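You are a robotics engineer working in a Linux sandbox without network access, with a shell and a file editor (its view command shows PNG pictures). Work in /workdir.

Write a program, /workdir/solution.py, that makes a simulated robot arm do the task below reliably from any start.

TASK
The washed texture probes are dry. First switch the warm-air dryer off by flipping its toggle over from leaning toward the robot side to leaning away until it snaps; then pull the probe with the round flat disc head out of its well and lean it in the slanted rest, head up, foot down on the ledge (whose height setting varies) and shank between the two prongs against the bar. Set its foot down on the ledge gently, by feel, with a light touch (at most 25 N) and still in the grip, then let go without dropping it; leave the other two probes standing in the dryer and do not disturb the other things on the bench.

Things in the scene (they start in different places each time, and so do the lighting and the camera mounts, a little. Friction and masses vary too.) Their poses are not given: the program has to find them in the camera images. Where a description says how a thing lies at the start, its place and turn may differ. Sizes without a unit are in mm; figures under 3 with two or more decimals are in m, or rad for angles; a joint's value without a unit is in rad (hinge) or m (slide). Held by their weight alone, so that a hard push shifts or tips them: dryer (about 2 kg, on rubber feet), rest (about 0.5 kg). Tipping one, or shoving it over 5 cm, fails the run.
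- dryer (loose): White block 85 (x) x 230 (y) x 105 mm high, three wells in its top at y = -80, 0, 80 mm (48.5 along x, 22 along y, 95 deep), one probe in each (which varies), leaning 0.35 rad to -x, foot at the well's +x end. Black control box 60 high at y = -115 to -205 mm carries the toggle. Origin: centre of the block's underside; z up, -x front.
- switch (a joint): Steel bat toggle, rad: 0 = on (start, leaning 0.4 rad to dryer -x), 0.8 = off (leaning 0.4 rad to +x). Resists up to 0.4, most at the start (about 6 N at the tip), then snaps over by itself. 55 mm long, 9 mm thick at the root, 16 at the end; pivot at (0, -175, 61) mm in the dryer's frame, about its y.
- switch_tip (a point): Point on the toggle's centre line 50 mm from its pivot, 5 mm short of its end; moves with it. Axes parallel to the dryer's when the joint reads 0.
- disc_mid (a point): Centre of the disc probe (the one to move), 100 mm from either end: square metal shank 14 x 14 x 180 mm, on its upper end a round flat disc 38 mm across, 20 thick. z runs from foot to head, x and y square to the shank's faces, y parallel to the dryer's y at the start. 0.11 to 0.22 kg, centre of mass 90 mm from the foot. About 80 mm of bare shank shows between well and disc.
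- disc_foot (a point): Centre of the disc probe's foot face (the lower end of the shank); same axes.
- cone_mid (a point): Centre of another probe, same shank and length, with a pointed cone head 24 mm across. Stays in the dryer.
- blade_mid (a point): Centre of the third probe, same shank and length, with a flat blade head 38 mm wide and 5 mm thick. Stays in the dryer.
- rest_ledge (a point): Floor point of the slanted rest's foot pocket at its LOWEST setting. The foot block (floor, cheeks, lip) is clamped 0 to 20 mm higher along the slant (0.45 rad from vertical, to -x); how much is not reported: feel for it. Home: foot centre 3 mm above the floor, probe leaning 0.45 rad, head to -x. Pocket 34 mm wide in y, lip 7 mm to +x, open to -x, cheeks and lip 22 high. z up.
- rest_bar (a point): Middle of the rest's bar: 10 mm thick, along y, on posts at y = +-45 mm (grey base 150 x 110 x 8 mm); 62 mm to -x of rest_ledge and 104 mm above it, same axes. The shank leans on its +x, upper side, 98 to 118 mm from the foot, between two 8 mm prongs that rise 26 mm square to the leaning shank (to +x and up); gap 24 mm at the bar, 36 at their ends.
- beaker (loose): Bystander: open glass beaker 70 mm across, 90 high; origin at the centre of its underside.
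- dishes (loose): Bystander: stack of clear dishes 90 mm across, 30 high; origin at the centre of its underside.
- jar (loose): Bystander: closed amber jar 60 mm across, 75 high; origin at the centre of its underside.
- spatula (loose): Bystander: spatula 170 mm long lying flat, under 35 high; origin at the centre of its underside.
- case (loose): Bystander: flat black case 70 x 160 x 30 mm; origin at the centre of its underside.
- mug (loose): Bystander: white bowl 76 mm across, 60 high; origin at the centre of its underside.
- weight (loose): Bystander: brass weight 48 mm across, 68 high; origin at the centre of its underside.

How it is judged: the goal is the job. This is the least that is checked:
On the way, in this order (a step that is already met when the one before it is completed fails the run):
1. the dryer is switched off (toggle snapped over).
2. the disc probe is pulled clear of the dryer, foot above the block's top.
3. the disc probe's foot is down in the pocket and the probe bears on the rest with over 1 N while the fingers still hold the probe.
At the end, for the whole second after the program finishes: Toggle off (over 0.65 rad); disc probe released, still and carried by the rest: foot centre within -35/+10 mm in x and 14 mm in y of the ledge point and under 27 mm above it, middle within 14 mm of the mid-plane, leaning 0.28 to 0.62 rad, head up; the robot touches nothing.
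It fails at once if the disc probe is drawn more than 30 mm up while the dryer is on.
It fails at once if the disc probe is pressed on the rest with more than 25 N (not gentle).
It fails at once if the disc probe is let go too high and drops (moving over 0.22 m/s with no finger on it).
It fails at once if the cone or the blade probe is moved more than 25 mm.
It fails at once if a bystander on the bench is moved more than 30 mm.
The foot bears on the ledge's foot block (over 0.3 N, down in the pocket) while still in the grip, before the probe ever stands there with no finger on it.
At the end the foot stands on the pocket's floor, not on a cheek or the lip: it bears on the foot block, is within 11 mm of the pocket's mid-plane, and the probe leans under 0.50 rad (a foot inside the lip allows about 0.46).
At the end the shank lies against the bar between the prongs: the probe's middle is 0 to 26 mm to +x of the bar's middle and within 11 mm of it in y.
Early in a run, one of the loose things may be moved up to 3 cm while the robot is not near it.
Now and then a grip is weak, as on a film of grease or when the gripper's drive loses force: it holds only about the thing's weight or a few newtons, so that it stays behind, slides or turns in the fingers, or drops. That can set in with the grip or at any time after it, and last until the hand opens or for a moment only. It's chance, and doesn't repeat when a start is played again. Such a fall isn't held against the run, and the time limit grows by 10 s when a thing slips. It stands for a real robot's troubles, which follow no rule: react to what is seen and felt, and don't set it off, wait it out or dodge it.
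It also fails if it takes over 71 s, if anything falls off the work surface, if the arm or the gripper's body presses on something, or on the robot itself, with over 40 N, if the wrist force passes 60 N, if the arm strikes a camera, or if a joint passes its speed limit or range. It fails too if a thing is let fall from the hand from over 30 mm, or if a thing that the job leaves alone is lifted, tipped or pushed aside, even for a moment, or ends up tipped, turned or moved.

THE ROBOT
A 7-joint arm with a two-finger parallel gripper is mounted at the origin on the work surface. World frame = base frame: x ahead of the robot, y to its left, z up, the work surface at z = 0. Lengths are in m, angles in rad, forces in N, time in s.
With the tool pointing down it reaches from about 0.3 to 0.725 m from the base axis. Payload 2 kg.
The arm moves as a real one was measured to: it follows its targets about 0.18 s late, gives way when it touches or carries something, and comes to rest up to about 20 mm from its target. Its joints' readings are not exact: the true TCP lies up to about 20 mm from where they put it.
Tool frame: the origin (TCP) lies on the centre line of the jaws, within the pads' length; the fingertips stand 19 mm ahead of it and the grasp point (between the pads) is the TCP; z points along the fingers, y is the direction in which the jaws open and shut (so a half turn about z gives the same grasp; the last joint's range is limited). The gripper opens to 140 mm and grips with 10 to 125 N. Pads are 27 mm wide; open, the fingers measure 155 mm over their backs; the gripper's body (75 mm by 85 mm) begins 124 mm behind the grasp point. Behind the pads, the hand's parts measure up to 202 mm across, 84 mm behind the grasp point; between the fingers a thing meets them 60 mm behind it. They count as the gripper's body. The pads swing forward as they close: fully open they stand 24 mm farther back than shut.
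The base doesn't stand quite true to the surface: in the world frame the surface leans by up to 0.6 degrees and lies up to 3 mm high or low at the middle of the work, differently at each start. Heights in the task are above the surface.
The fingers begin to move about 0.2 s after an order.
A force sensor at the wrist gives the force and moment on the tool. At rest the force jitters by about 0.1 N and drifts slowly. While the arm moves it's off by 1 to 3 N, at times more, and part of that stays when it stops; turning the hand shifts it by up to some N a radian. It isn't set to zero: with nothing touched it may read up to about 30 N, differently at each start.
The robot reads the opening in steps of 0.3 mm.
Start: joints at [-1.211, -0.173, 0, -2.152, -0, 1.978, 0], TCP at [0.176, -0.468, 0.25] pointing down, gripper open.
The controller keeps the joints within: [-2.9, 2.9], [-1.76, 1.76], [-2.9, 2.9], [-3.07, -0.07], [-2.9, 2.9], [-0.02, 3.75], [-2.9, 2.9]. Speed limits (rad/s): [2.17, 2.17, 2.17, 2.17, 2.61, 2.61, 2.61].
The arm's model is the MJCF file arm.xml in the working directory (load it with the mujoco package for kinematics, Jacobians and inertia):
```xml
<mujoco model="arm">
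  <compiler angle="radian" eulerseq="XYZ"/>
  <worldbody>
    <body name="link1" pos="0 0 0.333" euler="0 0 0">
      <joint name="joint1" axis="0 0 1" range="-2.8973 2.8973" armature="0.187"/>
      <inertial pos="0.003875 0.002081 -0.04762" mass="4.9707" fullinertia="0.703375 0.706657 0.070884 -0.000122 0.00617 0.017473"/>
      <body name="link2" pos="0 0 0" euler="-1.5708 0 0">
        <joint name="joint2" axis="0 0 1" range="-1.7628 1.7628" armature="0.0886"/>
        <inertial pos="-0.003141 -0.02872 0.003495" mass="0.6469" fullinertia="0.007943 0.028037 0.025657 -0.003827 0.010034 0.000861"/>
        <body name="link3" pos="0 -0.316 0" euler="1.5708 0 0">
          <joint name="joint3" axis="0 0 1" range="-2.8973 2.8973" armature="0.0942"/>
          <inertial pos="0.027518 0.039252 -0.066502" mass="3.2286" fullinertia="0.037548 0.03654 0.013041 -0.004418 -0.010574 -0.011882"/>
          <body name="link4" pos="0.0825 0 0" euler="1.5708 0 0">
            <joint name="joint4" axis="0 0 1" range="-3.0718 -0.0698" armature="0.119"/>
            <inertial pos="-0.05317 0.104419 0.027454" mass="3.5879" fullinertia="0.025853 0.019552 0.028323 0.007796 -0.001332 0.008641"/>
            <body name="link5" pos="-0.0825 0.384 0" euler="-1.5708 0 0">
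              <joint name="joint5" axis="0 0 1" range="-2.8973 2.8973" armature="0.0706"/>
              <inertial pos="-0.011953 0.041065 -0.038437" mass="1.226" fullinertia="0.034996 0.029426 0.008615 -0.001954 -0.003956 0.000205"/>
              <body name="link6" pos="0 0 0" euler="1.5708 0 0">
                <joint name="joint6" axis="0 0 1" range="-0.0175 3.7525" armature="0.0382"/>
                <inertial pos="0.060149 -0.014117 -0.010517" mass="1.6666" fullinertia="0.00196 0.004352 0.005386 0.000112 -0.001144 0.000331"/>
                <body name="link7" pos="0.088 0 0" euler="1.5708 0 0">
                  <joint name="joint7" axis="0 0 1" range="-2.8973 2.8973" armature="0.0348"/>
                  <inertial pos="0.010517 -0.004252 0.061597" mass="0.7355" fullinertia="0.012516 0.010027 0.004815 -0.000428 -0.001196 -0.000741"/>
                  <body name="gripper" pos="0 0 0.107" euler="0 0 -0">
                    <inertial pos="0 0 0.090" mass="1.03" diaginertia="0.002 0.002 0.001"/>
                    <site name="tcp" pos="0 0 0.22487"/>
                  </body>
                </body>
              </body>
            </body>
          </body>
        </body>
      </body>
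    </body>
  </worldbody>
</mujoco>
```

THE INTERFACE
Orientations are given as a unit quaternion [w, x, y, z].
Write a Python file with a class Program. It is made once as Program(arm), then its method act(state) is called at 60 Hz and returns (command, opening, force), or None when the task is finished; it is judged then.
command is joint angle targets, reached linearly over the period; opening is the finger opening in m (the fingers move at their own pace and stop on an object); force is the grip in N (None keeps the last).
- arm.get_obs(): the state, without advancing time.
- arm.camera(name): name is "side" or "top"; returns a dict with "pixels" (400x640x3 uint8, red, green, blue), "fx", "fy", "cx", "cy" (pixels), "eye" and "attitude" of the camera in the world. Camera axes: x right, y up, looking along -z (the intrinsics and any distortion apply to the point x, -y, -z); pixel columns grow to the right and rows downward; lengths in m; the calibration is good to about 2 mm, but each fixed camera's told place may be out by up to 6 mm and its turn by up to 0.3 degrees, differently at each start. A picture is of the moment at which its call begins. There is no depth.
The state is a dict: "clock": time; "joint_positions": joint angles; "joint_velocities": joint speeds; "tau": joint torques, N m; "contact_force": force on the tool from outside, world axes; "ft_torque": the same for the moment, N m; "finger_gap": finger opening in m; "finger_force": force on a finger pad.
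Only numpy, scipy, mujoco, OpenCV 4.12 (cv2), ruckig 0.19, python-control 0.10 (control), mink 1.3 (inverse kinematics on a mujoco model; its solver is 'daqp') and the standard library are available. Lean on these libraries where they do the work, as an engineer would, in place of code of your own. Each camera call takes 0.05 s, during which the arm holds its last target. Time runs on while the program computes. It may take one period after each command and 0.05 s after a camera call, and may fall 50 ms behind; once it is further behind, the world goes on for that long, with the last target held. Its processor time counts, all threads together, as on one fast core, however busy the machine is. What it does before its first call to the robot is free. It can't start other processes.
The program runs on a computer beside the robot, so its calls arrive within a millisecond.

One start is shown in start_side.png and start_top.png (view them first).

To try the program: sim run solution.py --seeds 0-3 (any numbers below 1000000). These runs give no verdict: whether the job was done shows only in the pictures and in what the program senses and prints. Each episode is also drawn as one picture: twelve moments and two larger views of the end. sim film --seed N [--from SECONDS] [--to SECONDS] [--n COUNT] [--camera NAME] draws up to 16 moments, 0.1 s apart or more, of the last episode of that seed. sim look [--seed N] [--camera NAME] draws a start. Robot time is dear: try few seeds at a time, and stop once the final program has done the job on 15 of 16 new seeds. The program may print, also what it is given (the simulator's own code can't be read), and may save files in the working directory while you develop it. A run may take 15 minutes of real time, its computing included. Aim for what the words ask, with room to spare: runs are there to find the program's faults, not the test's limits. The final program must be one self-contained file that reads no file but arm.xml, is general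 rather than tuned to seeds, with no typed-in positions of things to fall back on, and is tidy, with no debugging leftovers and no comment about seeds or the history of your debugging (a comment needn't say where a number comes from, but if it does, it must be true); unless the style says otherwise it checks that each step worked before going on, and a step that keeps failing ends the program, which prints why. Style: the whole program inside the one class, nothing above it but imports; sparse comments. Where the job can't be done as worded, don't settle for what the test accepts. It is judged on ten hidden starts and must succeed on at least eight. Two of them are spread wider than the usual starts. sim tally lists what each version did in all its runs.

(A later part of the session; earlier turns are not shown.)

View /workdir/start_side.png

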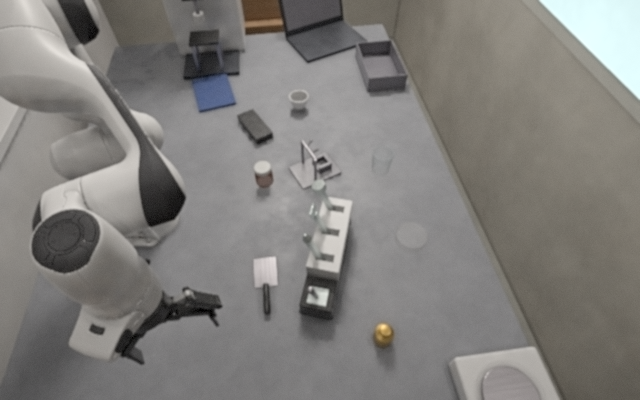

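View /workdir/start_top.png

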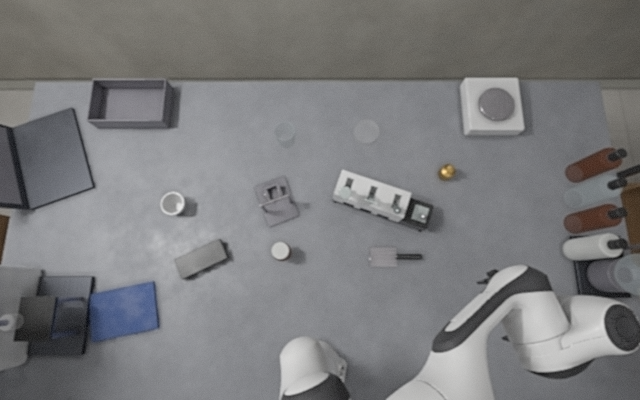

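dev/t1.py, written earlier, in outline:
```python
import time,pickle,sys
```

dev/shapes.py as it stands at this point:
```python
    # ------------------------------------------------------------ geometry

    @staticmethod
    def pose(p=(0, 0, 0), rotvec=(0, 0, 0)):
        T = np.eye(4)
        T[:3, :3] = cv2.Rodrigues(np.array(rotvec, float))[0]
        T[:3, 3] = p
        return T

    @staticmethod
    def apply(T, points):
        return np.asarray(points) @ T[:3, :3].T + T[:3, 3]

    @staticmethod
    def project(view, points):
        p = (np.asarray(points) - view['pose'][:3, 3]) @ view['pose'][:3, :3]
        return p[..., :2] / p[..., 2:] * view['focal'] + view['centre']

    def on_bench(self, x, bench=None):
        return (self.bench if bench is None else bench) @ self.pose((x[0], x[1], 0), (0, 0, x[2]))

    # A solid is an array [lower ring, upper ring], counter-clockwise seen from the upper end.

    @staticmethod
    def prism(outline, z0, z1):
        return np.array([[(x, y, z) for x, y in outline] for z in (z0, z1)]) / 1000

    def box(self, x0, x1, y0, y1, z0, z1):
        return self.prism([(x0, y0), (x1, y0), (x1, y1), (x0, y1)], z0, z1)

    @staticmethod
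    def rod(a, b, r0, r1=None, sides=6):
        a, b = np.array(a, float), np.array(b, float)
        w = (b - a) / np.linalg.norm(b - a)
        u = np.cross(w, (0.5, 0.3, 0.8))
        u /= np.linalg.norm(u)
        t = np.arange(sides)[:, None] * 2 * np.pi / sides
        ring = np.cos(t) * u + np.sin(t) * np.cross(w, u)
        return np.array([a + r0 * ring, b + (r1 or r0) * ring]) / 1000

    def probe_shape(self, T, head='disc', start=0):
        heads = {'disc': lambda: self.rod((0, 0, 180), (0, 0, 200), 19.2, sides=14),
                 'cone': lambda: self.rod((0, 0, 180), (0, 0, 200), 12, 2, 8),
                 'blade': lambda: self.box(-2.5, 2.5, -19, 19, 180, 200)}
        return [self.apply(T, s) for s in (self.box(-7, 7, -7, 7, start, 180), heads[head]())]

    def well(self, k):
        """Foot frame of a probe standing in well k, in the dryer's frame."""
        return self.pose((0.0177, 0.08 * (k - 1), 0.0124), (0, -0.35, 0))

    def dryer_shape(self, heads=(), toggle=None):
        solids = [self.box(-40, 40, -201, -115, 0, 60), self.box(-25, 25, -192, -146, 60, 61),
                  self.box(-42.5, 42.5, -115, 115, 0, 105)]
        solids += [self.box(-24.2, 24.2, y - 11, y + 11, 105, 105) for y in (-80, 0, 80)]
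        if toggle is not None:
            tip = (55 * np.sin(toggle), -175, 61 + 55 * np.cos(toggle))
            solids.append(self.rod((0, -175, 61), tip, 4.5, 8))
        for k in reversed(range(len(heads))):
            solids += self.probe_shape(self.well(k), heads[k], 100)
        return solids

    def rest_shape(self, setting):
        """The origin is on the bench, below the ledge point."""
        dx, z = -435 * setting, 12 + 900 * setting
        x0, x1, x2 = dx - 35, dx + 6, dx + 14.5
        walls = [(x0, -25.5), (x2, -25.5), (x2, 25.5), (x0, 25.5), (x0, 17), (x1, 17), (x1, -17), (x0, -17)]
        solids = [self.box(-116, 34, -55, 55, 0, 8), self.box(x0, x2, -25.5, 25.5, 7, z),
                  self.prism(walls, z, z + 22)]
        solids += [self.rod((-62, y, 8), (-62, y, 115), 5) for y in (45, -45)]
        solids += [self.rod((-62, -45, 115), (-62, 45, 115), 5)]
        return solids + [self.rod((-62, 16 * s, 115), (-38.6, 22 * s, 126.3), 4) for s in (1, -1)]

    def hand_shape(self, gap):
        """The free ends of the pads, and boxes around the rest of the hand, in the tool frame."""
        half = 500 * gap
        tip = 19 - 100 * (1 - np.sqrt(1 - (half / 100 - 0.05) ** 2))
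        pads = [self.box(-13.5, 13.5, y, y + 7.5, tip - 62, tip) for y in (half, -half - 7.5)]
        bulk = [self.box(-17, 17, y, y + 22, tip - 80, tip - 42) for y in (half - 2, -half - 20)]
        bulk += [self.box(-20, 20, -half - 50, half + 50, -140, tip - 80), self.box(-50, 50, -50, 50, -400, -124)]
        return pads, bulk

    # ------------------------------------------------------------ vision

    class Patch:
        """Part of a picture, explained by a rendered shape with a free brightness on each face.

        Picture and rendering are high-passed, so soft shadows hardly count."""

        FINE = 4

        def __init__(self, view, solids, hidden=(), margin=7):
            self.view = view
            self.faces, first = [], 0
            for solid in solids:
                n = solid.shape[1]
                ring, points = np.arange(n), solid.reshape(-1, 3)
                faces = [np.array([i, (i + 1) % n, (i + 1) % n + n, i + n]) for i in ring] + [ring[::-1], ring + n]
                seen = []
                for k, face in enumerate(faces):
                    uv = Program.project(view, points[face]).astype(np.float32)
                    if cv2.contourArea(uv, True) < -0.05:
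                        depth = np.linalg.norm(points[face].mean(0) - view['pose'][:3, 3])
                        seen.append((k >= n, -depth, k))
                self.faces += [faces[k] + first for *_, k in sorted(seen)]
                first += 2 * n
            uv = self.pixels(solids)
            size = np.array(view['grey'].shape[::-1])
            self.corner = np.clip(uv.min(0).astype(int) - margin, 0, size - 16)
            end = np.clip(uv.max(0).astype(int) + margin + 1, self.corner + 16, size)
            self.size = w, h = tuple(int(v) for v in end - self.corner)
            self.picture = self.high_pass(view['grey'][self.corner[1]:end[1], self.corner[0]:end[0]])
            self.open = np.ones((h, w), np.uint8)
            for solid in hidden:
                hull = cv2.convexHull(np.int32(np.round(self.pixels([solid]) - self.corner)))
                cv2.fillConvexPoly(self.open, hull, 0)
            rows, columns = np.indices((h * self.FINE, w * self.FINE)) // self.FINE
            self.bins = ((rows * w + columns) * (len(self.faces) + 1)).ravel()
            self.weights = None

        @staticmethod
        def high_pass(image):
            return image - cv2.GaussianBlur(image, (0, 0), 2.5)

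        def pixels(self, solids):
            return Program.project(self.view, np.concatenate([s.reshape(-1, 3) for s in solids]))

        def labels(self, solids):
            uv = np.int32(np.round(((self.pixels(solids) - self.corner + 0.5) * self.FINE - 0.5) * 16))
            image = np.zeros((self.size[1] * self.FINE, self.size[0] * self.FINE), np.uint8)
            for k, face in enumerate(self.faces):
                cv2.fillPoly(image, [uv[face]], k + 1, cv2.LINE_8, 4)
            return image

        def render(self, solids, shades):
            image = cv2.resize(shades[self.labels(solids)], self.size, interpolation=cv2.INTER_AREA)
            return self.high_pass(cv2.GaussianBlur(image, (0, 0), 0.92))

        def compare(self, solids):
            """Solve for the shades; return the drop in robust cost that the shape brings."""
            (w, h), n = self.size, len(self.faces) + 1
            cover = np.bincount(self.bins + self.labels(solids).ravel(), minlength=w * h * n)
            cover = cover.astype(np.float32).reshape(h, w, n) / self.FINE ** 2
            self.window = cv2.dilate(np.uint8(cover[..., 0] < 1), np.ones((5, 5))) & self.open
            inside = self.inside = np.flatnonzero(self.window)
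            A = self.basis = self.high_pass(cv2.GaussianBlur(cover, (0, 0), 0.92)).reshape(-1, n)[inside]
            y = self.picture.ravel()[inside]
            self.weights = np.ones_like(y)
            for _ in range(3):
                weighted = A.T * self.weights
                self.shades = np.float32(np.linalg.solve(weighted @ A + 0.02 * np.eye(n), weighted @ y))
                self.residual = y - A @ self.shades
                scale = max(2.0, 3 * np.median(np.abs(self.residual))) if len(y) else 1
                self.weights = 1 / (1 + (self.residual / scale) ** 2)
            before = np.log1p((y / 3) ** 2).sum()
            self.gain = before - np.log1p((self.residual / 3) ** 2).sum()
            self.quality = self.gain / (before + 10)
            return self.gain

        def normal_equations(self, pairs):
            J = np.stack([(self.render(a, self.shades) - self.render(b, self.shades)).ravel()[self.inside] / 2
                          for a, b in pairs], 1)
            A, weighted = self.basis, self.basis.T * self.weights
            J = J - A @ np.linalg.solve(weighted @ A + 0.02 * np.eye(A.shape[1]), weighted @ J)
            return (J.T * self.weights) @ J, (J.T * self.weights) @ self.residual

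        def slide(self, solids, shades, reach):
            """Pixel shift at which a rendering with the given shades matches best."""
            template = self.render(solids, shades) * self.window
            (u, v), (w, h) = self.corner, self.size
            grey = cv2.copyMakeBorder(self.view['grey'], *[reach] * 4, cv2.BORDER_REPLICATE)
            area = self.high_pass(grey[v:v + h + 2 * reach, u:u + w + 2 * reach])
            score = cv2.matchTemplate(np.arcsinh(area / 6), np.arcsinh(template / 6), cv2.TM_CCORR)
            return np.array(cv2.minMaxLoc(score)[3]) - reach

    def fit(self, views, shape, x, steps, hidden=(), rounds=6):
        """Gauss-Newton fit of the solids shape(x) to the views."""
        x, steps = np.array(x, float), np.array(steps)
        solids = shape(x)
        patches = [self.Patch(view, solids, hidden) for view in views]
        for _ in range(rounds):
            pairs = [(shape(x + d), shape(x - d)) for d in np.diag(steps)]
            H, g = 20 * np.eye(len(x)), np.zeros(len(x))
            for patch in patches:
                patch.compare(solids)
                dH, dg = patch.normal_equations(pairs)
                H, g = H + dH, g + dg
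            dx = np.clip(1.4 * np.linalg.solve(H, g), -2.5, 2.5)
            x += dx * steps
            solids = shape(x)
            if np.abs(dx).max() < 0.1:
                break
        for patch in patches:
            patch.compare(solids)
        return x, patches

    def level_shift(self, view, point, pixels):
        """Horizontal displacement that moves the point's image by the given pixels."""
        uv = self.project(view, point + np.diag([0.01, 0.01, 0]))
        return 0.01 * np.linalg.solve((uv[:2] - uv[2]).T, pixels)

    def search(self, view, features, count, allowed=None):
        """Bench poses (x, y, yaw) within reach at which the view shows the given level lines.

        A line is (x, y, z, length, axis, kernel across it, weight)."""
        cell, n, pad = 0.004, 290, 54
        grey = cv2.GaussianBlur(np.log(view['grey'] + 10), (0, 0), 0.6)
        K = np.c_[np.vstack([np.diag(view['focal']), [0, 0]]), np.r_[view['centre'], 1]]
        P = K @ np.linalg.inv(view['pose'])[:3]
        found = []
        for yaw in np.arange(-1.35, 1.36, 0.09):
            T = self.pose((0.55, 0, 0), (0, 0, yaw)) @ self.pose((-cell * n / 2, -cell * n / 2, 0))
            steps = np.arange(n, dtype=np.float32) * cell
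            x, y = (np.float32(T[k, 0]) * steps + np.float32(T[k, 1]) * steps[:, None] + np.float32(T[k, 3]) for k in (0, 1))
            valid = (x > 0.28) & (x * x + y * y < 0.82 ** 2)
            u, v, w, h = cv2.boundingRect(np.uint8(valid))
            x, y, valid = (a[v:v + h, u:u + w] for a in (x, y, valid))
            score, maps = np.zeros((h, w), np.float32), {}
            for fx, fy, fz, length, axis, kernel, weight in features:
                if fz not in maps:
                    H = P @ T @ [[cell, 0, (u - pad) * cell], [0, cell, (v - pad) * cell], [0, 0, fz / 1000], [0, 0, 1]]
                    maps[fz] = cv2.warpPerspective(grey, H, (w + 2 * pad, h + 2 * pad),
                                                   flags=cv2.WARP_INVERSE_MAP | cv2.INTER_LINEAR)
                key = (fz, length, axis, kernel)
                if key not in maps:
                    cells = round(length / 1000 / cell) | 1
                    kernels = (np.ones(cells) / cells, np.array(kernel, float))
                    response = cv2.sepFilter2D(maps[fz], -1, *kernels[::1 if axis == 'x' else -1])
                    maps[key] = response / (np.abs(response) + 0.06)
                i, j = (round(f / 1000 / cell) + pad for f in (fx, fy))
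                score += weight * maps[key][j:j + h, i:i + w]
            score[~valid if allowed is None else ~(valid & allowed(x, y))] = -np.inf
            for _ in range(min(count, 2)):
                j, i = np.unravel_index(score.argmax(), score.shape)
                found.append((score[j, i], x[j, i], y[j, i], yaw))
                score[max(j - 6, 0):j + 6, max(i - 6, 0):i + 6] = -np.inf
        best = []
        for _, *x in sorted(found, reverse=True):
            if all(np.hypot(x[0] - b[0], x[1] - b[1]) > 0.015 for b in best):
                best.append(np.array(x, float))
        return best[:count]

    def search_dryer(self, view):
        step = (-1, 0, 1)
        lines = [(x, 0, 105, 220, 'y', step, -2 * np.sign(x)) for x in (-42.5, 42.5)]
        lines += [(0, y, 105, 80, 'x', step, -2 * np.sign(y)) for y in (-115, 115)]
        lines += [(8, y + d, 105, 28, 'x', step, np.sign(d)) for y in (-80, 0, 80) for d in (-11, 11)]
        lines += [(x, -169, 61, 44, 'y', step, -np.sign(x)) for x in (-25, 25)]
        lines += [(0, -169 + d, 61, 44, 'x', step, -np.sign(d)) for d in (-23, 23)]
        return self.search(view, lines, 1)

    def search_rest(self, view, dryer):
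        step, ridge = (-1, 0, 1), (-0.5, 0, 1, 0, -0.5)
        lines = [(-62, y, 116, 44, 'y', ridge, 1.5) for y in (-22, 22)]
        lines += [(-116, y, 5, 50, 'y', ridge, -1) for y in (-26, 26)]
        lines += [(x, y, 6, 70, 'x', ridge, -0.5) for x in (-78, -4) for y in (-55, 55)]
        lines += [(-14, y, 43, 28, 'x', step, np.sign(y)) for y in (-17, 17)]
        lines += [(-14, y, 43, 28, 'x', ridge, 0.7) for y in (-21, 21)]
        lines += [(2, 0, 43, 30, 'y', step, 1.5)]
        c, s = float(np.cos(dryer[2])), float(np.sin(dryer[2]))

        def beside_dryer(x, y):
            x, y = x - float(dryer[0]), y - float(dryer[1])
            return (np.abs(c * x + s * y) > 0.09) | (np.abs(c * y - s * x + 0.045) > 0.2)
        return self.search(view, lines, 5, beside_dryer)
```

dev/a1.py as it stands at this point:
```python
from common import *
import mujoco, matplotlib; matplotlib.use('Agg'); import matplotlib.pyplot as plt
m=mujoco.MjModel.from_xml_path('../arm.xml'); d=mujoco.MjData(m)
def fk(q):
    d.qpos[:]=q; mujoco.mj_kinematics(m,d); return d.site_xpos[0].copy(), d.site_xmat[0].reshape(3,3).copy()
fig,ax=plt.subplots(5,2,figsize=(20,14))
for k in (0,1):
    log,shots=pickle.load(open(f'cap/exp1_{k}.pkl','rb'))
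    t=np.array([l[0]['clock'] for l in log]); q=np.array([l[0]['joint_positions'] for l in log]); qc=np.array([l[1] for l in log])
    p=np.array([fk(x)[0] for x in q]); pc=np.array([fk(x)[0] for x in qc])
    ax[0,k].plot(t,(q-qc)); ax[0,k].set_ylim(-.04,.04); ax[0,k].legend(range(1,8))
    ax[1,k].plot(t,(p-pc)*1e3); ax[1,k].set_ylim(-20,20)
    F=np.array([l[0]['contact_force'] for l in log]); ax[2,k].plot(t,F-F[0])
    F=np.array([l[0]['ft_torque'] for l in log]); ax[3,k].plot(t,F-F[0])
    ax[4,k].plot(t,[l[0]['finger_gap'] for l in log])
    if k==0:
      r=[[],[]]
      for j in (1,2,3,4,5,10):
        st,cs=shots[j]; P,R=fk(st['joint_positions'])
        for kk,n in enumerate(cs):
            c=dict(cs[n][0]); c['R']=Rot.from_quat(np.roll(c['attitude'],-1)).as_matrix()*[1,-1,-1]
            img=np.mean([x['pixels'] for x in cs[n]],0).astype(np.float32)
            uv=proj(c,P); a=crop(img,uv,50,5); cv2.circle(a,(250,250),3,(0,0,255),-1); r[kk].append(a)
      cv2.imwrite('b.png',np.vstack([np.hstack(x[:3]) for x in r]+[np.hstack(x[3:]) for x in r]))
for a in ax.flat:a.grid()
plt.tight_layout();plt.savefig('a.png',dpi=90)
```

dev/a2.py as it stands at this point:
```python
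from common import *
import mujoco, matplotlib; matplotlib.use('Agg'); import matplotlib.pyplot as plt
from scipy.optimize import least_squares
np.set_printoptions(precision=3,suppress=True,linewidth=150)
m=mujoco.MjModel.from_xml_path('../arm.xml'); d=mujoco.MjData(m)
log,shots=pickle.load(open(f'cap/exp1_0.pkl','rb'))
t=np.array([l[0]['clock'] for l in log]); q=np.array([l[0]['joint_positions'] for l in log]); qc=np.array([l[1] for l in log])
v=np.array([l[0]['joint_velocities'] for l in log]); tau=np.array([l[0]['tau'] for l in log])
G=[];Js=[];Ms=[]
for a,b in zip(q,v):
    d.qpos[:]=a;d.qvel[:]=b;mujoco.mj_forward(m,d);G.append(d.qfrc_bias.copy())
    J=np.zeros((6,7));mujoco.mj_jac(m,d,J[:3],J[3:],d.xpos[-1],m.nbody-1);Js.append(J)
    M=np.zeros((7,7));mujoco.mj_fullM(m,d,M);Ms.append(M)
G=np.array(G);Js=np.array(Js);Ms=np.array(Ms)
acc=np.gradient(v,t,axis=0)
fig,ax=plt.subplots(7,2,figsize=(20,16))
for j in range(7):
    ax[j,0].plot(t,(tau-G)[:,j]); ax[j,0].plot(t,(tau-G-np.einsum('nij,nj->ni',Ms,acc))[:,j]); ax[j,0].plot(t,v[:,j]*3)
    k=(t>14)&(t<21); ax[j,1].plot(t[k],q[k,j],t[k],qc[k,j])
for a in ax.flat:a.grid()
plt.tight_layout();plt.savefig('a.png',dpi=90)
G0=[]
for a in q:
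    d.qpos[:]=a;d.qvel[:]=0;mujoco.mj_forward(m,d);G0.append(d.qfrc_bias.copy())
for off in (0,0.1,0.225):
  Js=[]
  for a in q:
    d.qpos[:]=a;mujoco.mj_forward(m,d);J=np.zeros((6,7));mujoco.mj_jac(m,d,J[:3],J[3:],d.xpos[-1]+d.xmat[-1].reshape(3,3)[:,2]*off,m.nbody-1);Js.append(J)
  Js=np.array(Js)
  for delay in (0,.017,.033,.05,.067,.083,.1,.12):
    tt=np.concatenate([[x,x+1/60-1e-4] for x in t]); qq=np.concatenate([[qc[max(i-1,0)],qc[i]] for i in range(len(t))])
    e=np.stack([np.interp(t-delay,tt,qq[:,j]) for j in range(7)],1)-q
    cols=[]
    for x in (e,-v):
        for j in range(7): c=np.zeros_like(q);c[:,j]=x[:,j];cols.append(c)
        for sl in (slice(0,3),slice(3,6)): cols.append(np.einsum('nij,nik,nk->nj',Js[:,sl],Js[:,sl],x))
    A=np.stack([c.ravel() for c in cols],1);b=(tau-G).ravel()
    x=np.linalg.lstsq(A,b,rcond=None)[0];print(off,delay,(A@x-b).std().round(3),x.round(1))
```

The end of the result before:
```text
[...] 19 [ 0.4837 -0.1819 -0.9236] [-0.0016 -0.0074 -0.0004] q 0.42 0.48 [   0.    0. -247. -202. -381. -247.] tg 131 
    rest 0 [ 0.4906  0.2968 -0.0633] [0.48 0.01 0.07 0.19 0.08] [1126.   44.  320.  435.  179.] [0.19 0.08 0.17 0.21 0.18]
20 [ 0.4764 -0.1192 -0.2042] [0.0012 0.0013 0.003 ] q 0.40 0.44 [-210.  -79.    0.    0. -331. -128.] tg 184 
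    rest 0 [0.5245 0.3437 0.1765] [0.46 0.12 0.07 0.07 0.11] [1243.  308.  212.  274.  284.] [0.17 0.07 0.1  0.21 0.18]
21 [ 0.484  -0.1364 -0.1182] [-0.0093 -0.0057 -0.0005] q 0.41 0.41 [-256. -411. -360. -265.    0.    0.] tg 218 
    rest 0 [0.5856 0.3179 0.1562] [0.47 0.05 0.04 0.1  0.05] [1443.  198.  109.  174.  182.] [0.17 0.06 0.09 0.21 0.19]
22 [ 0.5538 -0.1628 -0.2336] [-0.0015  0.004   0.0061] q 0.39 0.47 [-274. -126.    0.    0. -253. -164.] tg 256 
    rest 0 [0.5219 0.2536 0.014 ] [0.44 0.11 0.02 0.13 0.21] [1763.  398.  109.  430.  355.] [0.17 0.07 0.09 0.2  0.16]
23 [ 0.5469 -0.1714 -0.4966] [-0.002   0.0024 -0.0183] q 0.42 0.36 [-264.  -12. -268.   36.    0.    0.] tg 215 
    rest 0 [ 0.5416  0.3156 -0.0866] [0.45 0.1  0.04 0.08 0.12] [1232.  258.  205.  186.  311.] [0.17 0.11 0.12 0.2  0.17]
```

```bash
cd /workdir/dev; python - <<'E'
s=open('shapes.py').read()
s=s.replace('def compare(self, solids):','def compare(self, solids, tolerance=1):')
s=s.replace("scale = max(2.0, 3 * np.median(np.abs(self.residual))) if len(y) else 1","scale = tolerance * max(2.0, 3 * np.median(np.abs(self.residual))) if len(y) else 1")
s=s.replace("hidden=(), rounds=6):","hidden=(), rounds=12):")
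s=s.replace("        for _ in range(rounds):\n","        for k in range(rounds):\n")
s=s.replace("                patch.compare(solids)\n                dH","                patch.compare(solids, max(1.5, 5 - k))\n                dH")
s=s.replace("if np.abs(dx).max() < 0.1:","if k >= 3 and np.abs(dx).max() < 0.08:")
open('shapes.py','w').write(s)
E
OMP_NUM_THREADS=1 python t1.py | cut -c1-150
cat > t2.py <<'E'
from t1 import *
m=mujoco.MjModel.from_xml_path('../arm.xml'); d=mujoco.MjData(m)
def fk(q):
    d.qpos[:]=q; mujoco.mj_kinematics(m,d);T=np.eye(4);T[:3,3]=d.site_xpos[0];T[:3,:3]=d.site_xmat[0].reshape(3,3);return T
ims=[]
for k in(0,1):
    log,shots=pickle.load(open(f'cap/exp1_{k}.pkl','rb'));obs=[]
    for j,(st,cs) in enumerate(shots):
        for n in P.CAMERAS:
            if n=='top' and j not in(4,10): continue
            v=view(cs[n]);T=fk(st['joint_positions']);pads,bulk=P.hand_shape(st['finger_gap'])
            at=lambda x,S:[P.apply(P.pose((x[0],x[1],0))@T,s) for s in S]
            p=P.Patch(v,at((0,0),pads),at((0,0),bulk));p.compare(at((0,0),pads))
            sh=np.float32(np.r_[0,-60*np.ones(len(p.faces))])
            x=P.level_shift(v,T[:3,3],p.slide(at((0,0),pads),sh,14))
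            x,(p,)=P.fit([v],lambda x:at(x,pads),x,[.001,.001],at(x,bulk))
            pt=np.array([0,0,.005]);uv=P.project(v,P.apply(P.pose((x[0],x[1],0))@T,pt))
            print(k,j,n,(x*1e3).round(1),round(p.quality,2),round(p.gain));obs.append((n,v,st['joint_positions'],uv,j))
            mo=np.zeros(p.picture.size);mo[p.inside]=p.basis@p.shades
            ims.append(np.hstack([cv2.resize(np.clip(128+a.reshape(p.picture.shape)*3,0,255),(150,150)) for a in(p.picture,mo)]))
    def res(z,use):
        r=[]
        for n,v,q,uv,j in obs:
            o=7+6*(n=='side');w=dict(v,pose=v['pose']@P.pose(z[o:o+3],z[o+3:o+6]))
            r.append((P.project(w,P.apply(fk(q+z[:7]),pt+[0,0,z[19]]))-uv)/.3*(1 if use is None or j in use else 1e-4))
        return np.r_[np.ravel(r),z/np.r_[[.01]*7,([.003]*3+[.0025]*3)*2,.001]]
    for use in(None,(4,10)):
        z=least_squares(res,np.zeros(20),args=(use,),x_scale=.003).x;print(z);print((res(z,None)[:2*len(obs)]*.3).reshape(-1,2).T.round(2))
ims+=[ims[0]*0]*(-len(ims)%5)
cv2.imwrite('a.png',np.vstack([np.hstack(ims[i:i+5]) for i in range(0,len(ims),5)]).astype(np.uint8))
E
OMP_NUM_THREADS=1 python t2.py
```

View /workdir/dev/a.png

```text
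0 [ 0.6625 -0.2163 -0.7638] [-0.0079  0.0011  0.0075] q 0.35 0.44 [-492. -788.    0.    0. -270. -828.] tg 229 
    rest 0 [ 0.5989  0.1661 -0.0602] [0.47 0.13 0.12 0.13 0.01] [1527.  385.  316.  370.   20.] [0.26 0.21 0.25 0.22 0.15]
1 [0.6373 0.0331 0.3104] [ 0.005  -0.0151 -0.0055] q 0.38 0.38 [   0.    0. -239. -724. -374. -560.] tg 329 
    rest 0 [0.6284 0.3265 0.0532] [0.47 0.11 0.05 0.04 0.04] [1576.  353.  221.  146.  160.] [0.21 0.17 0.11 0.18 0.16]
2 [ 0.6211 -0.1648 -0.5449] [-0.      0.004   0.0041] q 0.36 0.38 [-296. -325.    0.    0. -393. -330.] tg 278 
    rest 0 [0.6371 0.2542 0.1056] [0.47 0.15 0.07 0.24 0.09] [1373.  347.  261.  622.  255.] [0.16 0.12 0.11 0.19 0.16]
3 [ 0.4536 -0.2251 -0.0191] [0.0005 0.0012 0.0029] q 0.41 0.44 [-292. -358. -320.  -79.    0.    0.] tg 246 
    rest 0 [ 0.5553  0.3554 -0.0945] [0.34 0.21 0.06 0.04 0.01] [1404.  679.  134.  151.   32.] [0.15 0.09 0.1  0.18 0.17]
4 [ 0.6958 -0.0181 -0.2168] [0.0017 0.0026 0.0094] q 0.44 0.50 [   0.    0. -494. -119. -442. -189.] tg 159 
    rest 0 [0.6025 0.3106 0.3122] [0.51 0.22 0.14 0.09 0.09] [1405.  581.  285.  389.  230.] [0.18 0.11 0.08 0.19 0.15]
5 [ 0.6216 -0.0384 -0.1457] [0.0006 0.0016 0.0104] q 0.33 0.35 [-304. -445.    0.    0. -215. -565.] tg 161 
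    rest 0 [0.5425 0.3193 0.2287] [0.44 0.16 0.03 0.05 0.1 ] [1362.  434.  136.  164.  351.] [0.15 0.09 0.08 0.18 0.16]
6 [ 0.4675 -0.19   -0.304 ] [ 0.0097  0.0058 -0.0426] q 0.30 0.49 [-129. -194.    0.    0. -236. -149.] tg 224 
    rest 0 [0.5585 0.3147 0.2706] [0.52 0.11 0.15 0.18 0.12] [1587.  327.  405.  460.  345.] [0.15 0.11 0.12 0.18 0.16]
7 [ 0.6774 -0.0507 -0.0745] [-0.0019  0.0055  0.0039] q 0.41 0.38 [-276.  -75. -413. -227.    0.    0.] tg 360 
    rest 0 [ 0.6073  0.2448 -0.0083] [0.48 0.16 0.08 0.14 0.03] [1670.  493.  234.  387.   97.] [0.16 0.1  0.09 0.18 0.15]
8 [ 0.5525 -0.1571 -0.2713] [-0.0029 -0.0036  0.0071] q 0.40 0.42 [-170. -120.    0.    0. -394.  -10.] tg 99 
    rest 0 [0.5135 0.252  0.4468] [0.4  0.06 0.05 0.11 0.07] [890. 238. 220. 234. 164.] [0.21 0.15 0.11 0.23 0.17]
9 [ 0.5147 -0.0693  0.1904] [-0.0115  0.0009  0.0063] q 0.37 0.42 [   0.    0. -221. -629. -271. -688.] tg 175 
    rest 0 [0.6663 0.2655 0.0603] [0.5  0.14 0.19 0.15 0.04] [1449.  345.  508.  377.  123.] [0.18 0.1  0.09 0.18 0.15]
10 [ 0.6228 -0.1642 -0.4659] [-0.0001  0.0092  0.0041] q 0.40 0.44 [-331. -770.    0.    0. -453. -631.] tg 180 
    rest 0 [0.6606 0.2103 0.4088] [0.45 0.18 0.1  0.1  0.16] [1098.  379.  305.  214.  416.] [0.15 0.11 0.11 0.2  0.16]
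11 [ 0.4454 -0.2296 -0.3244] [0.0071 0.0005 0.0047] q 0.35 0.39 [-367. -337. -165. -321.    0.    0.] tg 101 
    rest 0 [0.6239 0.1849 0.0612] [0.25 0.18 0.11 0.09 0.03] [604. 384. 209. 388. 122.] [0.16 0.14 0.11 0.2  0.18]
12 [ 0.604   0.0414 -0.3857] [-0.0056  0.004   0.0031] q 0.38 0.46 [   0.    0. -106. -141.  -96. -114.] tg 74 
    rest 0 [0.6032 0.3504 0.2914] [0.47 0.21 0.06 0.1  0.01] [1442.  663.  297.  226.   51.] [0.15 0.13 0.09 0.19 0.17]
13 [ 0.5904 -0.1981 -0.4672] [-0.007  -0.002  -0.0085] q 0.38 0.41 [   0.    0. -362. -654. -241. -539.] tg 213 
    rest 0 [0.5689 0.3479 0.358 ] [0.47 0.13 0.04 0.12 0.12] [1602.  385.  139.  408.  373.] [0.16 0.11 0.11 0.19 0.16]
14 [ 0.5151 -0.0176  0.1481] [-0.0003 -0.0078 -0.0002] q 0.42 0.39 [-133. -293.    0.    0. -261. -277.] tg 247 
    rest 0 [0.6417 0.2821 0.4467] [0.43 0.09 0.1  0.11 0.08] [1156.  376.  198.  281.  199.] [0.16 0.13 0.09 0.19 0.17]
15 [ 0.6419  0.0429 -0.151 ] [-0.002  -0.0044 -0.0009] q 0.44 0.43 [-415. -264.    0.    0. -229. -217.] tg 70 
    rest 0 [0.5373 0.2649 0.4365] [0.47 0.17 0.08 0.09 0.06] [1321.  394.  209.  220.  181.] [0.16 0.08 0.08 0.19 0.16]
16 [ 0.6176 -0.2214 -0.5046] [ 0.0062  0.0042 -0.0034] q 0.38 0.43 [   0.    0. -447.  -49. -378.  -78.] tg 88 
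    rest 0 [0.4968 0.2542 0.4594] [0.39 0.07 0.1  0.15 0.06] [1058.  329.  256.  394.  153.] [0.16 0.1  0.12 0.19 0.16]
17 [ 0.4876 -0.2214 -0.6733] [ 0.0034 -0.0071  0.0108] q 0.36 0.40 [-507. -719. -331. -786.    0.    0.] tg 343 
    rest 0 [0.5556 0.0967 0.0146] [0.43 0.08 0.14 0.01 0.16] [990. 254. 297.  34. 372.] [0.21 0.14 0.15 0.19 0.16]
18 [0.634  0.0174 0.2398] [-0.      0.0087  0.0019] q 0.46 0.34 [-183. -372. -237. -328.    0.    0.] tg 309 
    rest 0 [ 0.6278  0.2706 -0.0381] [0.46 0.13 0.07 0.11 0.16] [1228.  327.  292.  253.  484.] [0.15 0.11 0.09 0.18 0.15]
19 [ 0.4837 -0.1818 -0.9241] [-0.0014 -0.0075  0.0003] q 0.42 0.48 [   0.    0. -248. -201. -375. -240.] tg 141 
    rest 0 [ 0.4903  0.2966 -0.0635] [0.46 0.02 0.03 0.17 0.07] [1096.   71.  160.  397.  175.] [0.16 0.09 0.16 0.19 0.16]
20 [ 0.4769 -0.1192 -0.2046] [0.0009 0.0011 0.0005] q 0.40 0.44 [-186.  -60.    0.    0. -304. -105.] tg 182 
    rest 0 [0.5247 0.3439 0.1813] [0.46 0.15 0.06 0.06 0.1 ] [1259.  377.  205.  247.  260.] [0.15 0.09 0.09 0.2  0.17]
21 [ 0.484  -0.1362 -0.1183] [-0.0092 -0.0058  0.001 ] q 0.41 0.42 [-255. -419. -390. -263.    0.    0.] tg 230 
    rest 0 [0.5857 0.3178 0.151 ] [0.46 0.05 0.05 0.1  0.04] [1435.  195.  116.  177.  153.] [0.16 0.08 0.09 0.19 0.17]
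22 [ 0.5535 -0.1624 -0.2311] [-0.0013  0.0034  0.004 ] q 0.39 0.47 [-282. -126.    0.    0. -303. -168.] tg 255 
    rest 0 [0.5214 0.2535 0.008 ] [0.45 0.11 0.01 0.19 0.2 ] [1811.  386.   41.  670.  350.] [0.16 0.13 0.09 0.19 0.16]
23 [ 0.5469 -0.1714 -0.4964] [-0.0073  0.0052  0.011 ] q 0.42 0.44 [-269. -116. -273.  -34.    0.    0.] tg 267 
    rest 0 [ 0.5417  0.3159 -0.0833] [0.46 0.09 0.03 0.07 0.11] [1254.  245.  122.  170.  293.] [0.16 0.13 0.11 0.19 0.16]
0 0 side [5.8 7.3] 0.71 513
0 1 side [-1.3  8. ] 0.64 208
0 2 side [-5.4  3.1] 0.62 534
0 3 side [-7.3 -0. ] 0.63 798
0 4 top [-3.2  2.2] 0.5 339
0 4 side [-6.2 -3.3] 0.7 1133
0 5 side [-9.9 -6.5] 0.4 192
0 6 side [-19.6  24.5] 0.31 191
0 7 side [-10.1  -6.3] 0.35 137
0 8 side [-10.8  -6.1] 0.37 156
0 9 side [-17.6  20. ] 0.38 260
0 10 top [-2.9 -1.9] 0.31 233
0 10 side [-6.1 -7.4] 0.59 886
[ 0.0014  0.0043  0.0125 -0.0014  0.0178 -0.0156  0.     -0.0005  0.0007  0.0001 -0.0005 -0.0004 -0.0002 -0.0022 -0.0071  0.0055 -0.0077  0.0062 -0.0019  0.0011]
[[-0.06 -0.19 -0.29 -1.14 -0.04 -0.26 -0.95  3.02 -0.97 -0.76  2.26  0.02 -0.34]
 [ 0.84 -0.45 -1.15 -1.2  -0.   -0.42 -1.66  4.38 -1.68 -1.62  3.51  0.02 -0.54]]
[ 0.0004  0.0019  0.0052 -0.0072  0.002  -0.0005 -0.     -0.0007  0.0011 -0.0005 -0.0008 -0.0005  0.0002  0.0009 -0.0005  0.0002  0.0003  0.0008  0.0002 -0.0001]
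[[-2.54 -0.18  0.56  0.57  0.09 -0.05  1.07  5.08  1.11  1.34  4.35 -0.1   0.09]
 [ 3.09  2.82  1.32  0.62  0.02 -0.01 -0.06  6.   -0.05  0.02  5.16  0.01 -0.  ]]
1 0 side [8.6 6. ] 0.65 525
1 1 side [1.4 5.5] 0.71 174
1 2 side [-3.4  0.6] 0.76 677
1 3 side [-4.7 -2. ] 0.36 541
1 4 top [-15.4  10.8] 0.27 190
1 4 side [-3.7 -6.4] 0.4 812
1 5 side [-7.2 -9.2] 0.4 221
1 6 side [ -8.1 -12.9] 0.31 184
1 7 side [ -8.6 -12.3] 0.32 139
1 8 side [ -7.5 -12.3] 0.35 165
1 9 side [ -7.9 -11.1] 0.43 226
1 10 top [-11.8   4.4] 0.55 443
1 10 side [ -3.1 -12. ] 0.59 957
[ 0.0077  0.0033  0.0046 -0.0109  0.0077 -0.0099  0.      0.003  -0.0023 -0.0022  0.0021  0.0023 -0.001  -0.0022  0.0014  0.0033  0.0022 -0.0008  0.0003  0.0006]
[[ 0.19 -0.16  0.29 -0.54  0.16 -0.35  0.09  0.2   0.33 -0.06  0.18 -0.07 -0.22]
 [ 0.05  0.17 -0.21  0.25 -0.47  0.    0.43 -0.42 -0.35 -0.22  0.02  0.4   0.21]]
[ 0.0037  0.0107  0.0043 -0.0119  0.0035  0.0038 -0.      0.0023 -0.0023 -0.0013  0.002   0.0017 -0.0009 -0.0022  0.      0.0006  0.0001 -0.0014  0.0004  0.0001]
[[ 0.37  1.05  1.42  0.77  0.05 -0.18  1.4   1.51  1.66  1.27  1.52  0.02  0.13]
 [ 2.14  2.44  1.29  1.16 -0.36  0.05  0.65 -0.19 -0.09  0.04  0.29  0.29 -0.06]]
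```

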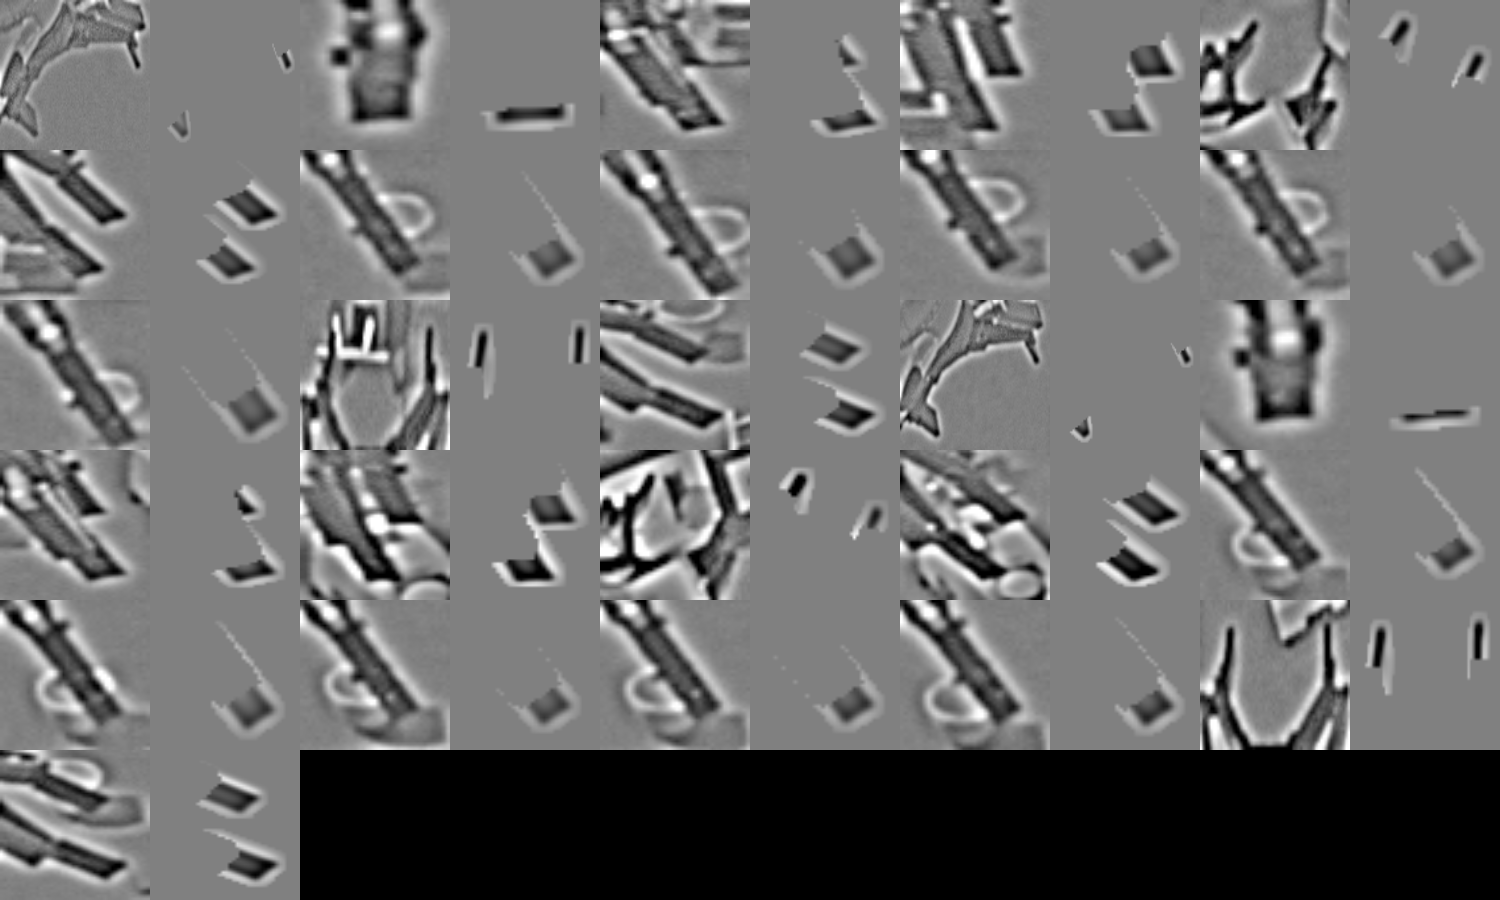

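```bash
cd /workdir/dev; cat > plant.py <<'E'
import numpy as np, mujoco, pickle
class Plant:
    Kq=np.array([40,30,48,25,35,25,10.]);Kx=np.array([370]*3+[12]*3);Dq=np.array([5,6,5.5,5,3.5,2.6,1.15]);Dx=np.array([36]*3+[1.7]*3)
    def __init__(s,q0,delay=.066,fs=1):
        s.m=mujoco.MjModel.from_xml_path('/workdir/arm.xml');s.m.opt.timestep=1/600;s.m.opt.noslip_iterations=3
        s.m.dof_frictionloss[:]=fs*np.array([.7,.85,.85,.73,.86,.75,.32]);s.m.dof_solimp[:,:2]=.999;s.m.dof_solref[:,0]=.005
        s.d=mujoco.MjData(s.m);s.d.qpos[:]=q0;mujoco.mj_forward(s.m,s.d);s.n=round(delay*600);s.buf=[np.array(q0)]*s.n;s.last=np.array(q0);s.load=0.2
    def step(s,qc):
        m,d=s.m,s.d;J=np.zeros((6,7));Jt=np.zeros((3,7))
        for k in range(10):
            s.buf.append(s.last+(qc-s.last)*(k+1)/10);t=s.buf.pop(0)
            mujoco.mj_step1(m,d);mujoco.mj_jac(m,d,J[:3],J[3:],d.xpos[-1],m.nbody-1);mujoco.mj_jacSite(m,d,Jt,None,0)
            d.qfrc_applied[:]=d.qfrc_bias+(np.diag(s.Kq)+J.T*s.Kx@J)@(t-d.qpos)-(np.diag(s.Dq)+J.T*s.Dx@J)@d.qvel-Jt[2]*9.81*s.load
            mujoco.mj_step2(m,d)
        s.last=qc.copy()
if __name__=='__main__':
    log,_=pickle.load(open('cap/exp1_0.pkl','rb'))
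    for load in(0,.15,.25):
        p=Plant(log[0][0]['joint_positions']);p.load=load;E=[];t=log[0][0]['clock']
        for st,qc in log:
            while t<st['clock']-.008:p.step(p.last);t+=1/60
            E.append(p.d.qpos-st['joint_positions']);p.step(qc);t+=1/60
        print(load,np.std(E,0).round(4),np.mean(E,0).round(4))
E
python plant.py
cat > c1.py <<'E'
from plant import *
import matplotlib; matplotlib.use('Agg'); import matplotlib.pyplot as plt
from scipy.spatial.transform import Rotation as Rot
from multiprocessing import Pool
m=mujoco.MjModel.from_xml_path('/workdir/arm.xml');d=mujoco.MjData(m)
def fk(q):
    d.qpos[:]=q;mujoco.mj_kinematics(m,d);mujoco.mj_comPos(m,d);return d.site_xpos[0].copy(),d.site_xmat[0].reshape(3,3).copy()
def ik(p,R,q):
    q=q.copy();J=np.zeros((6,7))
    for i in range(3):
        a,B=fk(q);mujoco.mj_jacSite(m,d,J[:3],J[3:],0);q+=J.T@np.linalg.solve(J@J.T+1e-5*np.eye(6),np.r_[p-a,Rot.from_matrix(R@B.T).as_rotvec()])
    return q
Rr=lambda yaw,t:(Rot.from_euler('z',yaw)*Rot.from_euler('y',-t)*Rot.from_euler('x',np.pi)).as_matrix()
q=np.array([-.3,-.1,0,-2.2,0,2.3,-.3])
for i in range(5):q=ik(np.array([.5,-.15,.3]),Rr(-.3,.35),q)
Q=[q]*10;p0=np.array([.5,-.15,.3]);a0=np.array([-.3,.35])
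for p,a,T,W,lin in [((.55,-.1,.26),(-.3,.35),1.2,.6,0),((.57,-.107,.18),(-.3,.35),1.5,.6,0),((.55,-.1,.33),(-.3,.35),2,0,0),((.5,.28,.33),(.3,.4),2,0,0),((.53,.29,.25),(.3,.4),1.2,.6,0),((.49,.278,.23),(.3,.4),2.5,.3,1),((.492,.278,.231),(.3,.4),.3,.3,0),((.51,.283,.19),(.3,.4),3,.5,1),((.505,.281,.188),(.3,.43),1,.5,1)]:
    p=np.array(p);a=np.array(a)
    for t in np.linspace(0,1,int(T*60)):
        u=t if lin else t**3*(10-15*t+6*t*t);Q.append(ik(p0+(p-p0)*u,Rr(*(a0+(a-a0)*u)),Q[-1]))
    Q+=[Q[-1]]*int(W*60);p0,a0=p,a
Q=np.array(Q);FR=np.array([.7,.85,.85,.73,.86,.75,.32])
def run(par,fs=1,delay=.066):
    ff,kp,ki,e0,n=par['ff'],par['kp'],par['ki'],par['e0'],5
    P=Plant(Q[0],delay,fs);I=np.zeros(7);sg=np.zeros(7);E=[];J=np.zeros((6,7));M=np.zeros((7,7));vf=np.zeros(7);af=np.zeros(7)
    for k in range(len(Q)):
        q=P.d.qpos.copy();ref=Q[max(k-n,0)];e=ref-q
        v=(Q[k]-Q[max(k-1,0)])*60
        fk(Q[k]);mujoco.mj_jac(m,d,J[:3],J[3:],d.xpos[-1],m.nbody-1);mujoco.mj_makeM(m,d);mujoco.mj_fullM(m,d,M)
        K=np.diag(Plant.Kq)+J.T*Plant.Kx@J;D=np.diag(Plant.Dq)+J.T*Plant.Dx@J
        a=(v-vf)*60*.4;vf+=a/60
        sg+=np.clip(v/60/par['sw'],-1,1)*(1-sg*np.sign(v))
        I+=ki*FR*np.tanh(e/e0)/60
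        u=D@v+M@a+ff*FR*sg+I
        P.step(Q[k]+kp*e+np.linalg.solve(K,u))
        a_,A=fk(ref);b_,B=fk(q);E.append(np.r_[b_-a_,(b_+B[:,2]*.17)-(a_+A[:,2]*.17)])
    return np.array(E)*1e3
def ev(par):
    E=run(par);E2=run(par,.8,.08);return np.sqrt((E[500:]**2).sum(1).mean()/2),abs(E).max(),np.sqrt((E2[500:]**2).sum(1).mean()/2),abs(E2).max()
if __name__=='__main__':
    import itertools
    L=[dict(ff=ff,kp=kp,ki=ki,e0=e0,sw=sw) for ff,kp,ki,e0,sw in itertools.product((.85,),(0,.5,1),(1.5,3,6),(.002,.005,.012),(.0003,))]
    with Pool(4) as p:R=p.map(ev,L)
    for l,r in zip(L,R):print(l,np.round(r,2))
    b=L[int(np.argmin([r[0]+r[2] for r in R]))];fig,ax=plt.subplots(2,figsize=(18,9));E=run(b);ax[0].plot(np.arange(len(E))/60,E[:,:3]);ax[1].plot(np.arange(len(E))/60,E[:,3:]);ax[0].set_title(str(b));[a.grid() for a in ax];plt.savefig('a.png',dpi=80)
E
OMP_NUM_THREADS=1 python c1.py
```

View /workdir/dev/a.png

```text
0 [0.0019 0.003  0.0026 0.0018 0.001  0.0024 0.0014] [-0.002  -0.0115  0.0017 -0.0008  0.0028  0.0005 -0.0016]
0.15 [0.0019 0.0024 0.0026 0.002  0.0012 0.0019 0.0014] [-0.0019 -0.0078  0.0017 -0.0042  0.003  -0.0007 -0.0015]
0.25 [0.0019 0.0023 0.0026 0.002  0.0014 0.002  0.0014] [-0.0018 -0.0053  0.0017 -0.0065  0.0032 -0.0014 -0.0014]
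{'ff': 0.85, 'kp': 0, 'ki': 1.5, 'e0': 0.002, 'sw': 0.0003} [2.78 6.58 3.3  9.9 ]
{'ff': 0.85, 'kp': 0, 'ki': 1.5, 'e0': 0.005, 'sw': 0.0003} [0.79 5.6  2.6  4.65]
{'ff': 0.85, 'kp': 0, 'ki': 1.5, 'e0': 0.012, 'sw': 0.0003} [0.91 6.21 1.04 5.16]
{'ff': 0.85, 'kp': 0, 'ki': 3, 'e0': 0.002, 'sw': 0.0003} [ 4.39 14.24  5.23 13.46]
{'ff': 0.85, 'kp': 0, 'ki': 3, 'e0': 0.005, 'sw': 0.0003} [ 3.65  8.79  3.76 10.09]
{'ff': 0.85, 'kp': 0, 'ki': 3, 'e0': 0.012, 'sw': 0.0003} [0.72 5.66 2.39 4.67]
{'ff': 0.85, 'kp': 0, 'ki': 6, 'e0': 0.002, 'sw': 0.0003} [ 5.53 20.77  5.72 20.73]
{'ff': 0.85, 'kp': 0, 'ki': 6, 'e0': 0.005, 'sw': 0.0003} [ 5.89 16.13  5.54 18.16]
{'ff': 0.85, 'kp': 0, 'ki': 6, 'e0': 0.012, 'sw': 0.0003} [ 4.93 11.05  5.98 14.45]
{'ff': 0.85, 'kp': 0.5, 'ki': 1.5, 'e0': 0.002, 'sw': 0.0003} [1.7  3.84 1.98 4.86]
{'ff': 0.85, 'kp': 0.5, 'ki': 1.5, 'e0': 0.005, 'sw': 0.0003} [0.52 4.14 1.48 3.35]
{'ff': 0.85, 'kp': 0.5, 'ki': 1.5, 'e0': 0.012, 'sw': 0.0003} [0.64 4.46 0.74 3.63]
{'ff': 0.85, 'kp': 0.5, 'ki': 3, 'e0': 0.002, 'sw': 0.0003} [ 2.33 12.44  3.77 12.31]
{'ff': 0.85, 'kp': 0.5, 'ki': 3, 'e0': 0.005, 'sw': 0.0003} [1.58 3.86 2.03 6.51]
{'ff': 0.85, 'kp': 0.5, 'ki': 3, 'e0': 0.012, 'sw': 0.0003} [0.55 4.18 1.44 3.39]
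{'ff': 0.85, 'kp': 0.5, 'ki': 6, 'e0': 0.002, 'sw': 0.0003} [ 4.33 10.82  4.47  8.48]
{'ff': 0.85, 'kp': 0.5, 'ki': 6, 'e0': 0.005, 'sw': 0.0003} [ 4.32 10.65  3.98 10.55]
{'ff': 0.85, 'kp': 0.5, 'ki': 6, 'e0': 0.012, 'sw': 0.0003} [1.56 4.98 2.32 7.22]
{'ff': 0.85, 'kp': 1, 'ki': 1.5, 'e0': 0.002, 'sw': 0.0003} [1.1  3.4  1.73 3.89]
{'ff': 0.85, 'kp': 1, 'ki': 1.5, 'e0': 0.005, 'sw': 0.0003} [0.43 3.48 1.06 2.79]
{'ff': 0.85, 'kp': 1, 'ki': 1.5, 'e0': 0.012, 'sw': 0.0003} [0.56 3.52 0.74 2.83]
{'ff': 0.85, 'kp': 1, 'ki': 3, 'e0': 0.002, 'sw': 0.0003} [2.73 8.38 2.81 9.66]
{'ff': 0.85, 'kp': 1, 'ki': 3, 'e0': 0.005, 'sw': 0.0003} [1.21 3.53 2.37 7.13]
{'ff': 0.85, 'kp': 1, 'ki': 3, 'e0': 0.012, 'sw': 0.0003} [0.42 3.49 1.04 2.79]
{'ff': 0.85, 'kp': 1, 'ki': 6, 'e0': 0.002, 'sw': 0.0003} [3.94 8.87 3.52 8.1 ]
{'ff': 0.85, 'kp': 1, 'ki': 6, 'e0': 0.005, 'sw': 0.0003} [ 3.49 10.    3.58  8.39]
{'ff': 0.85, 'kp': 1, 'ki': 6, 'e0': 0.012, 'sw': 0.0003} [1.47 3.61 2.34 6.45]
```

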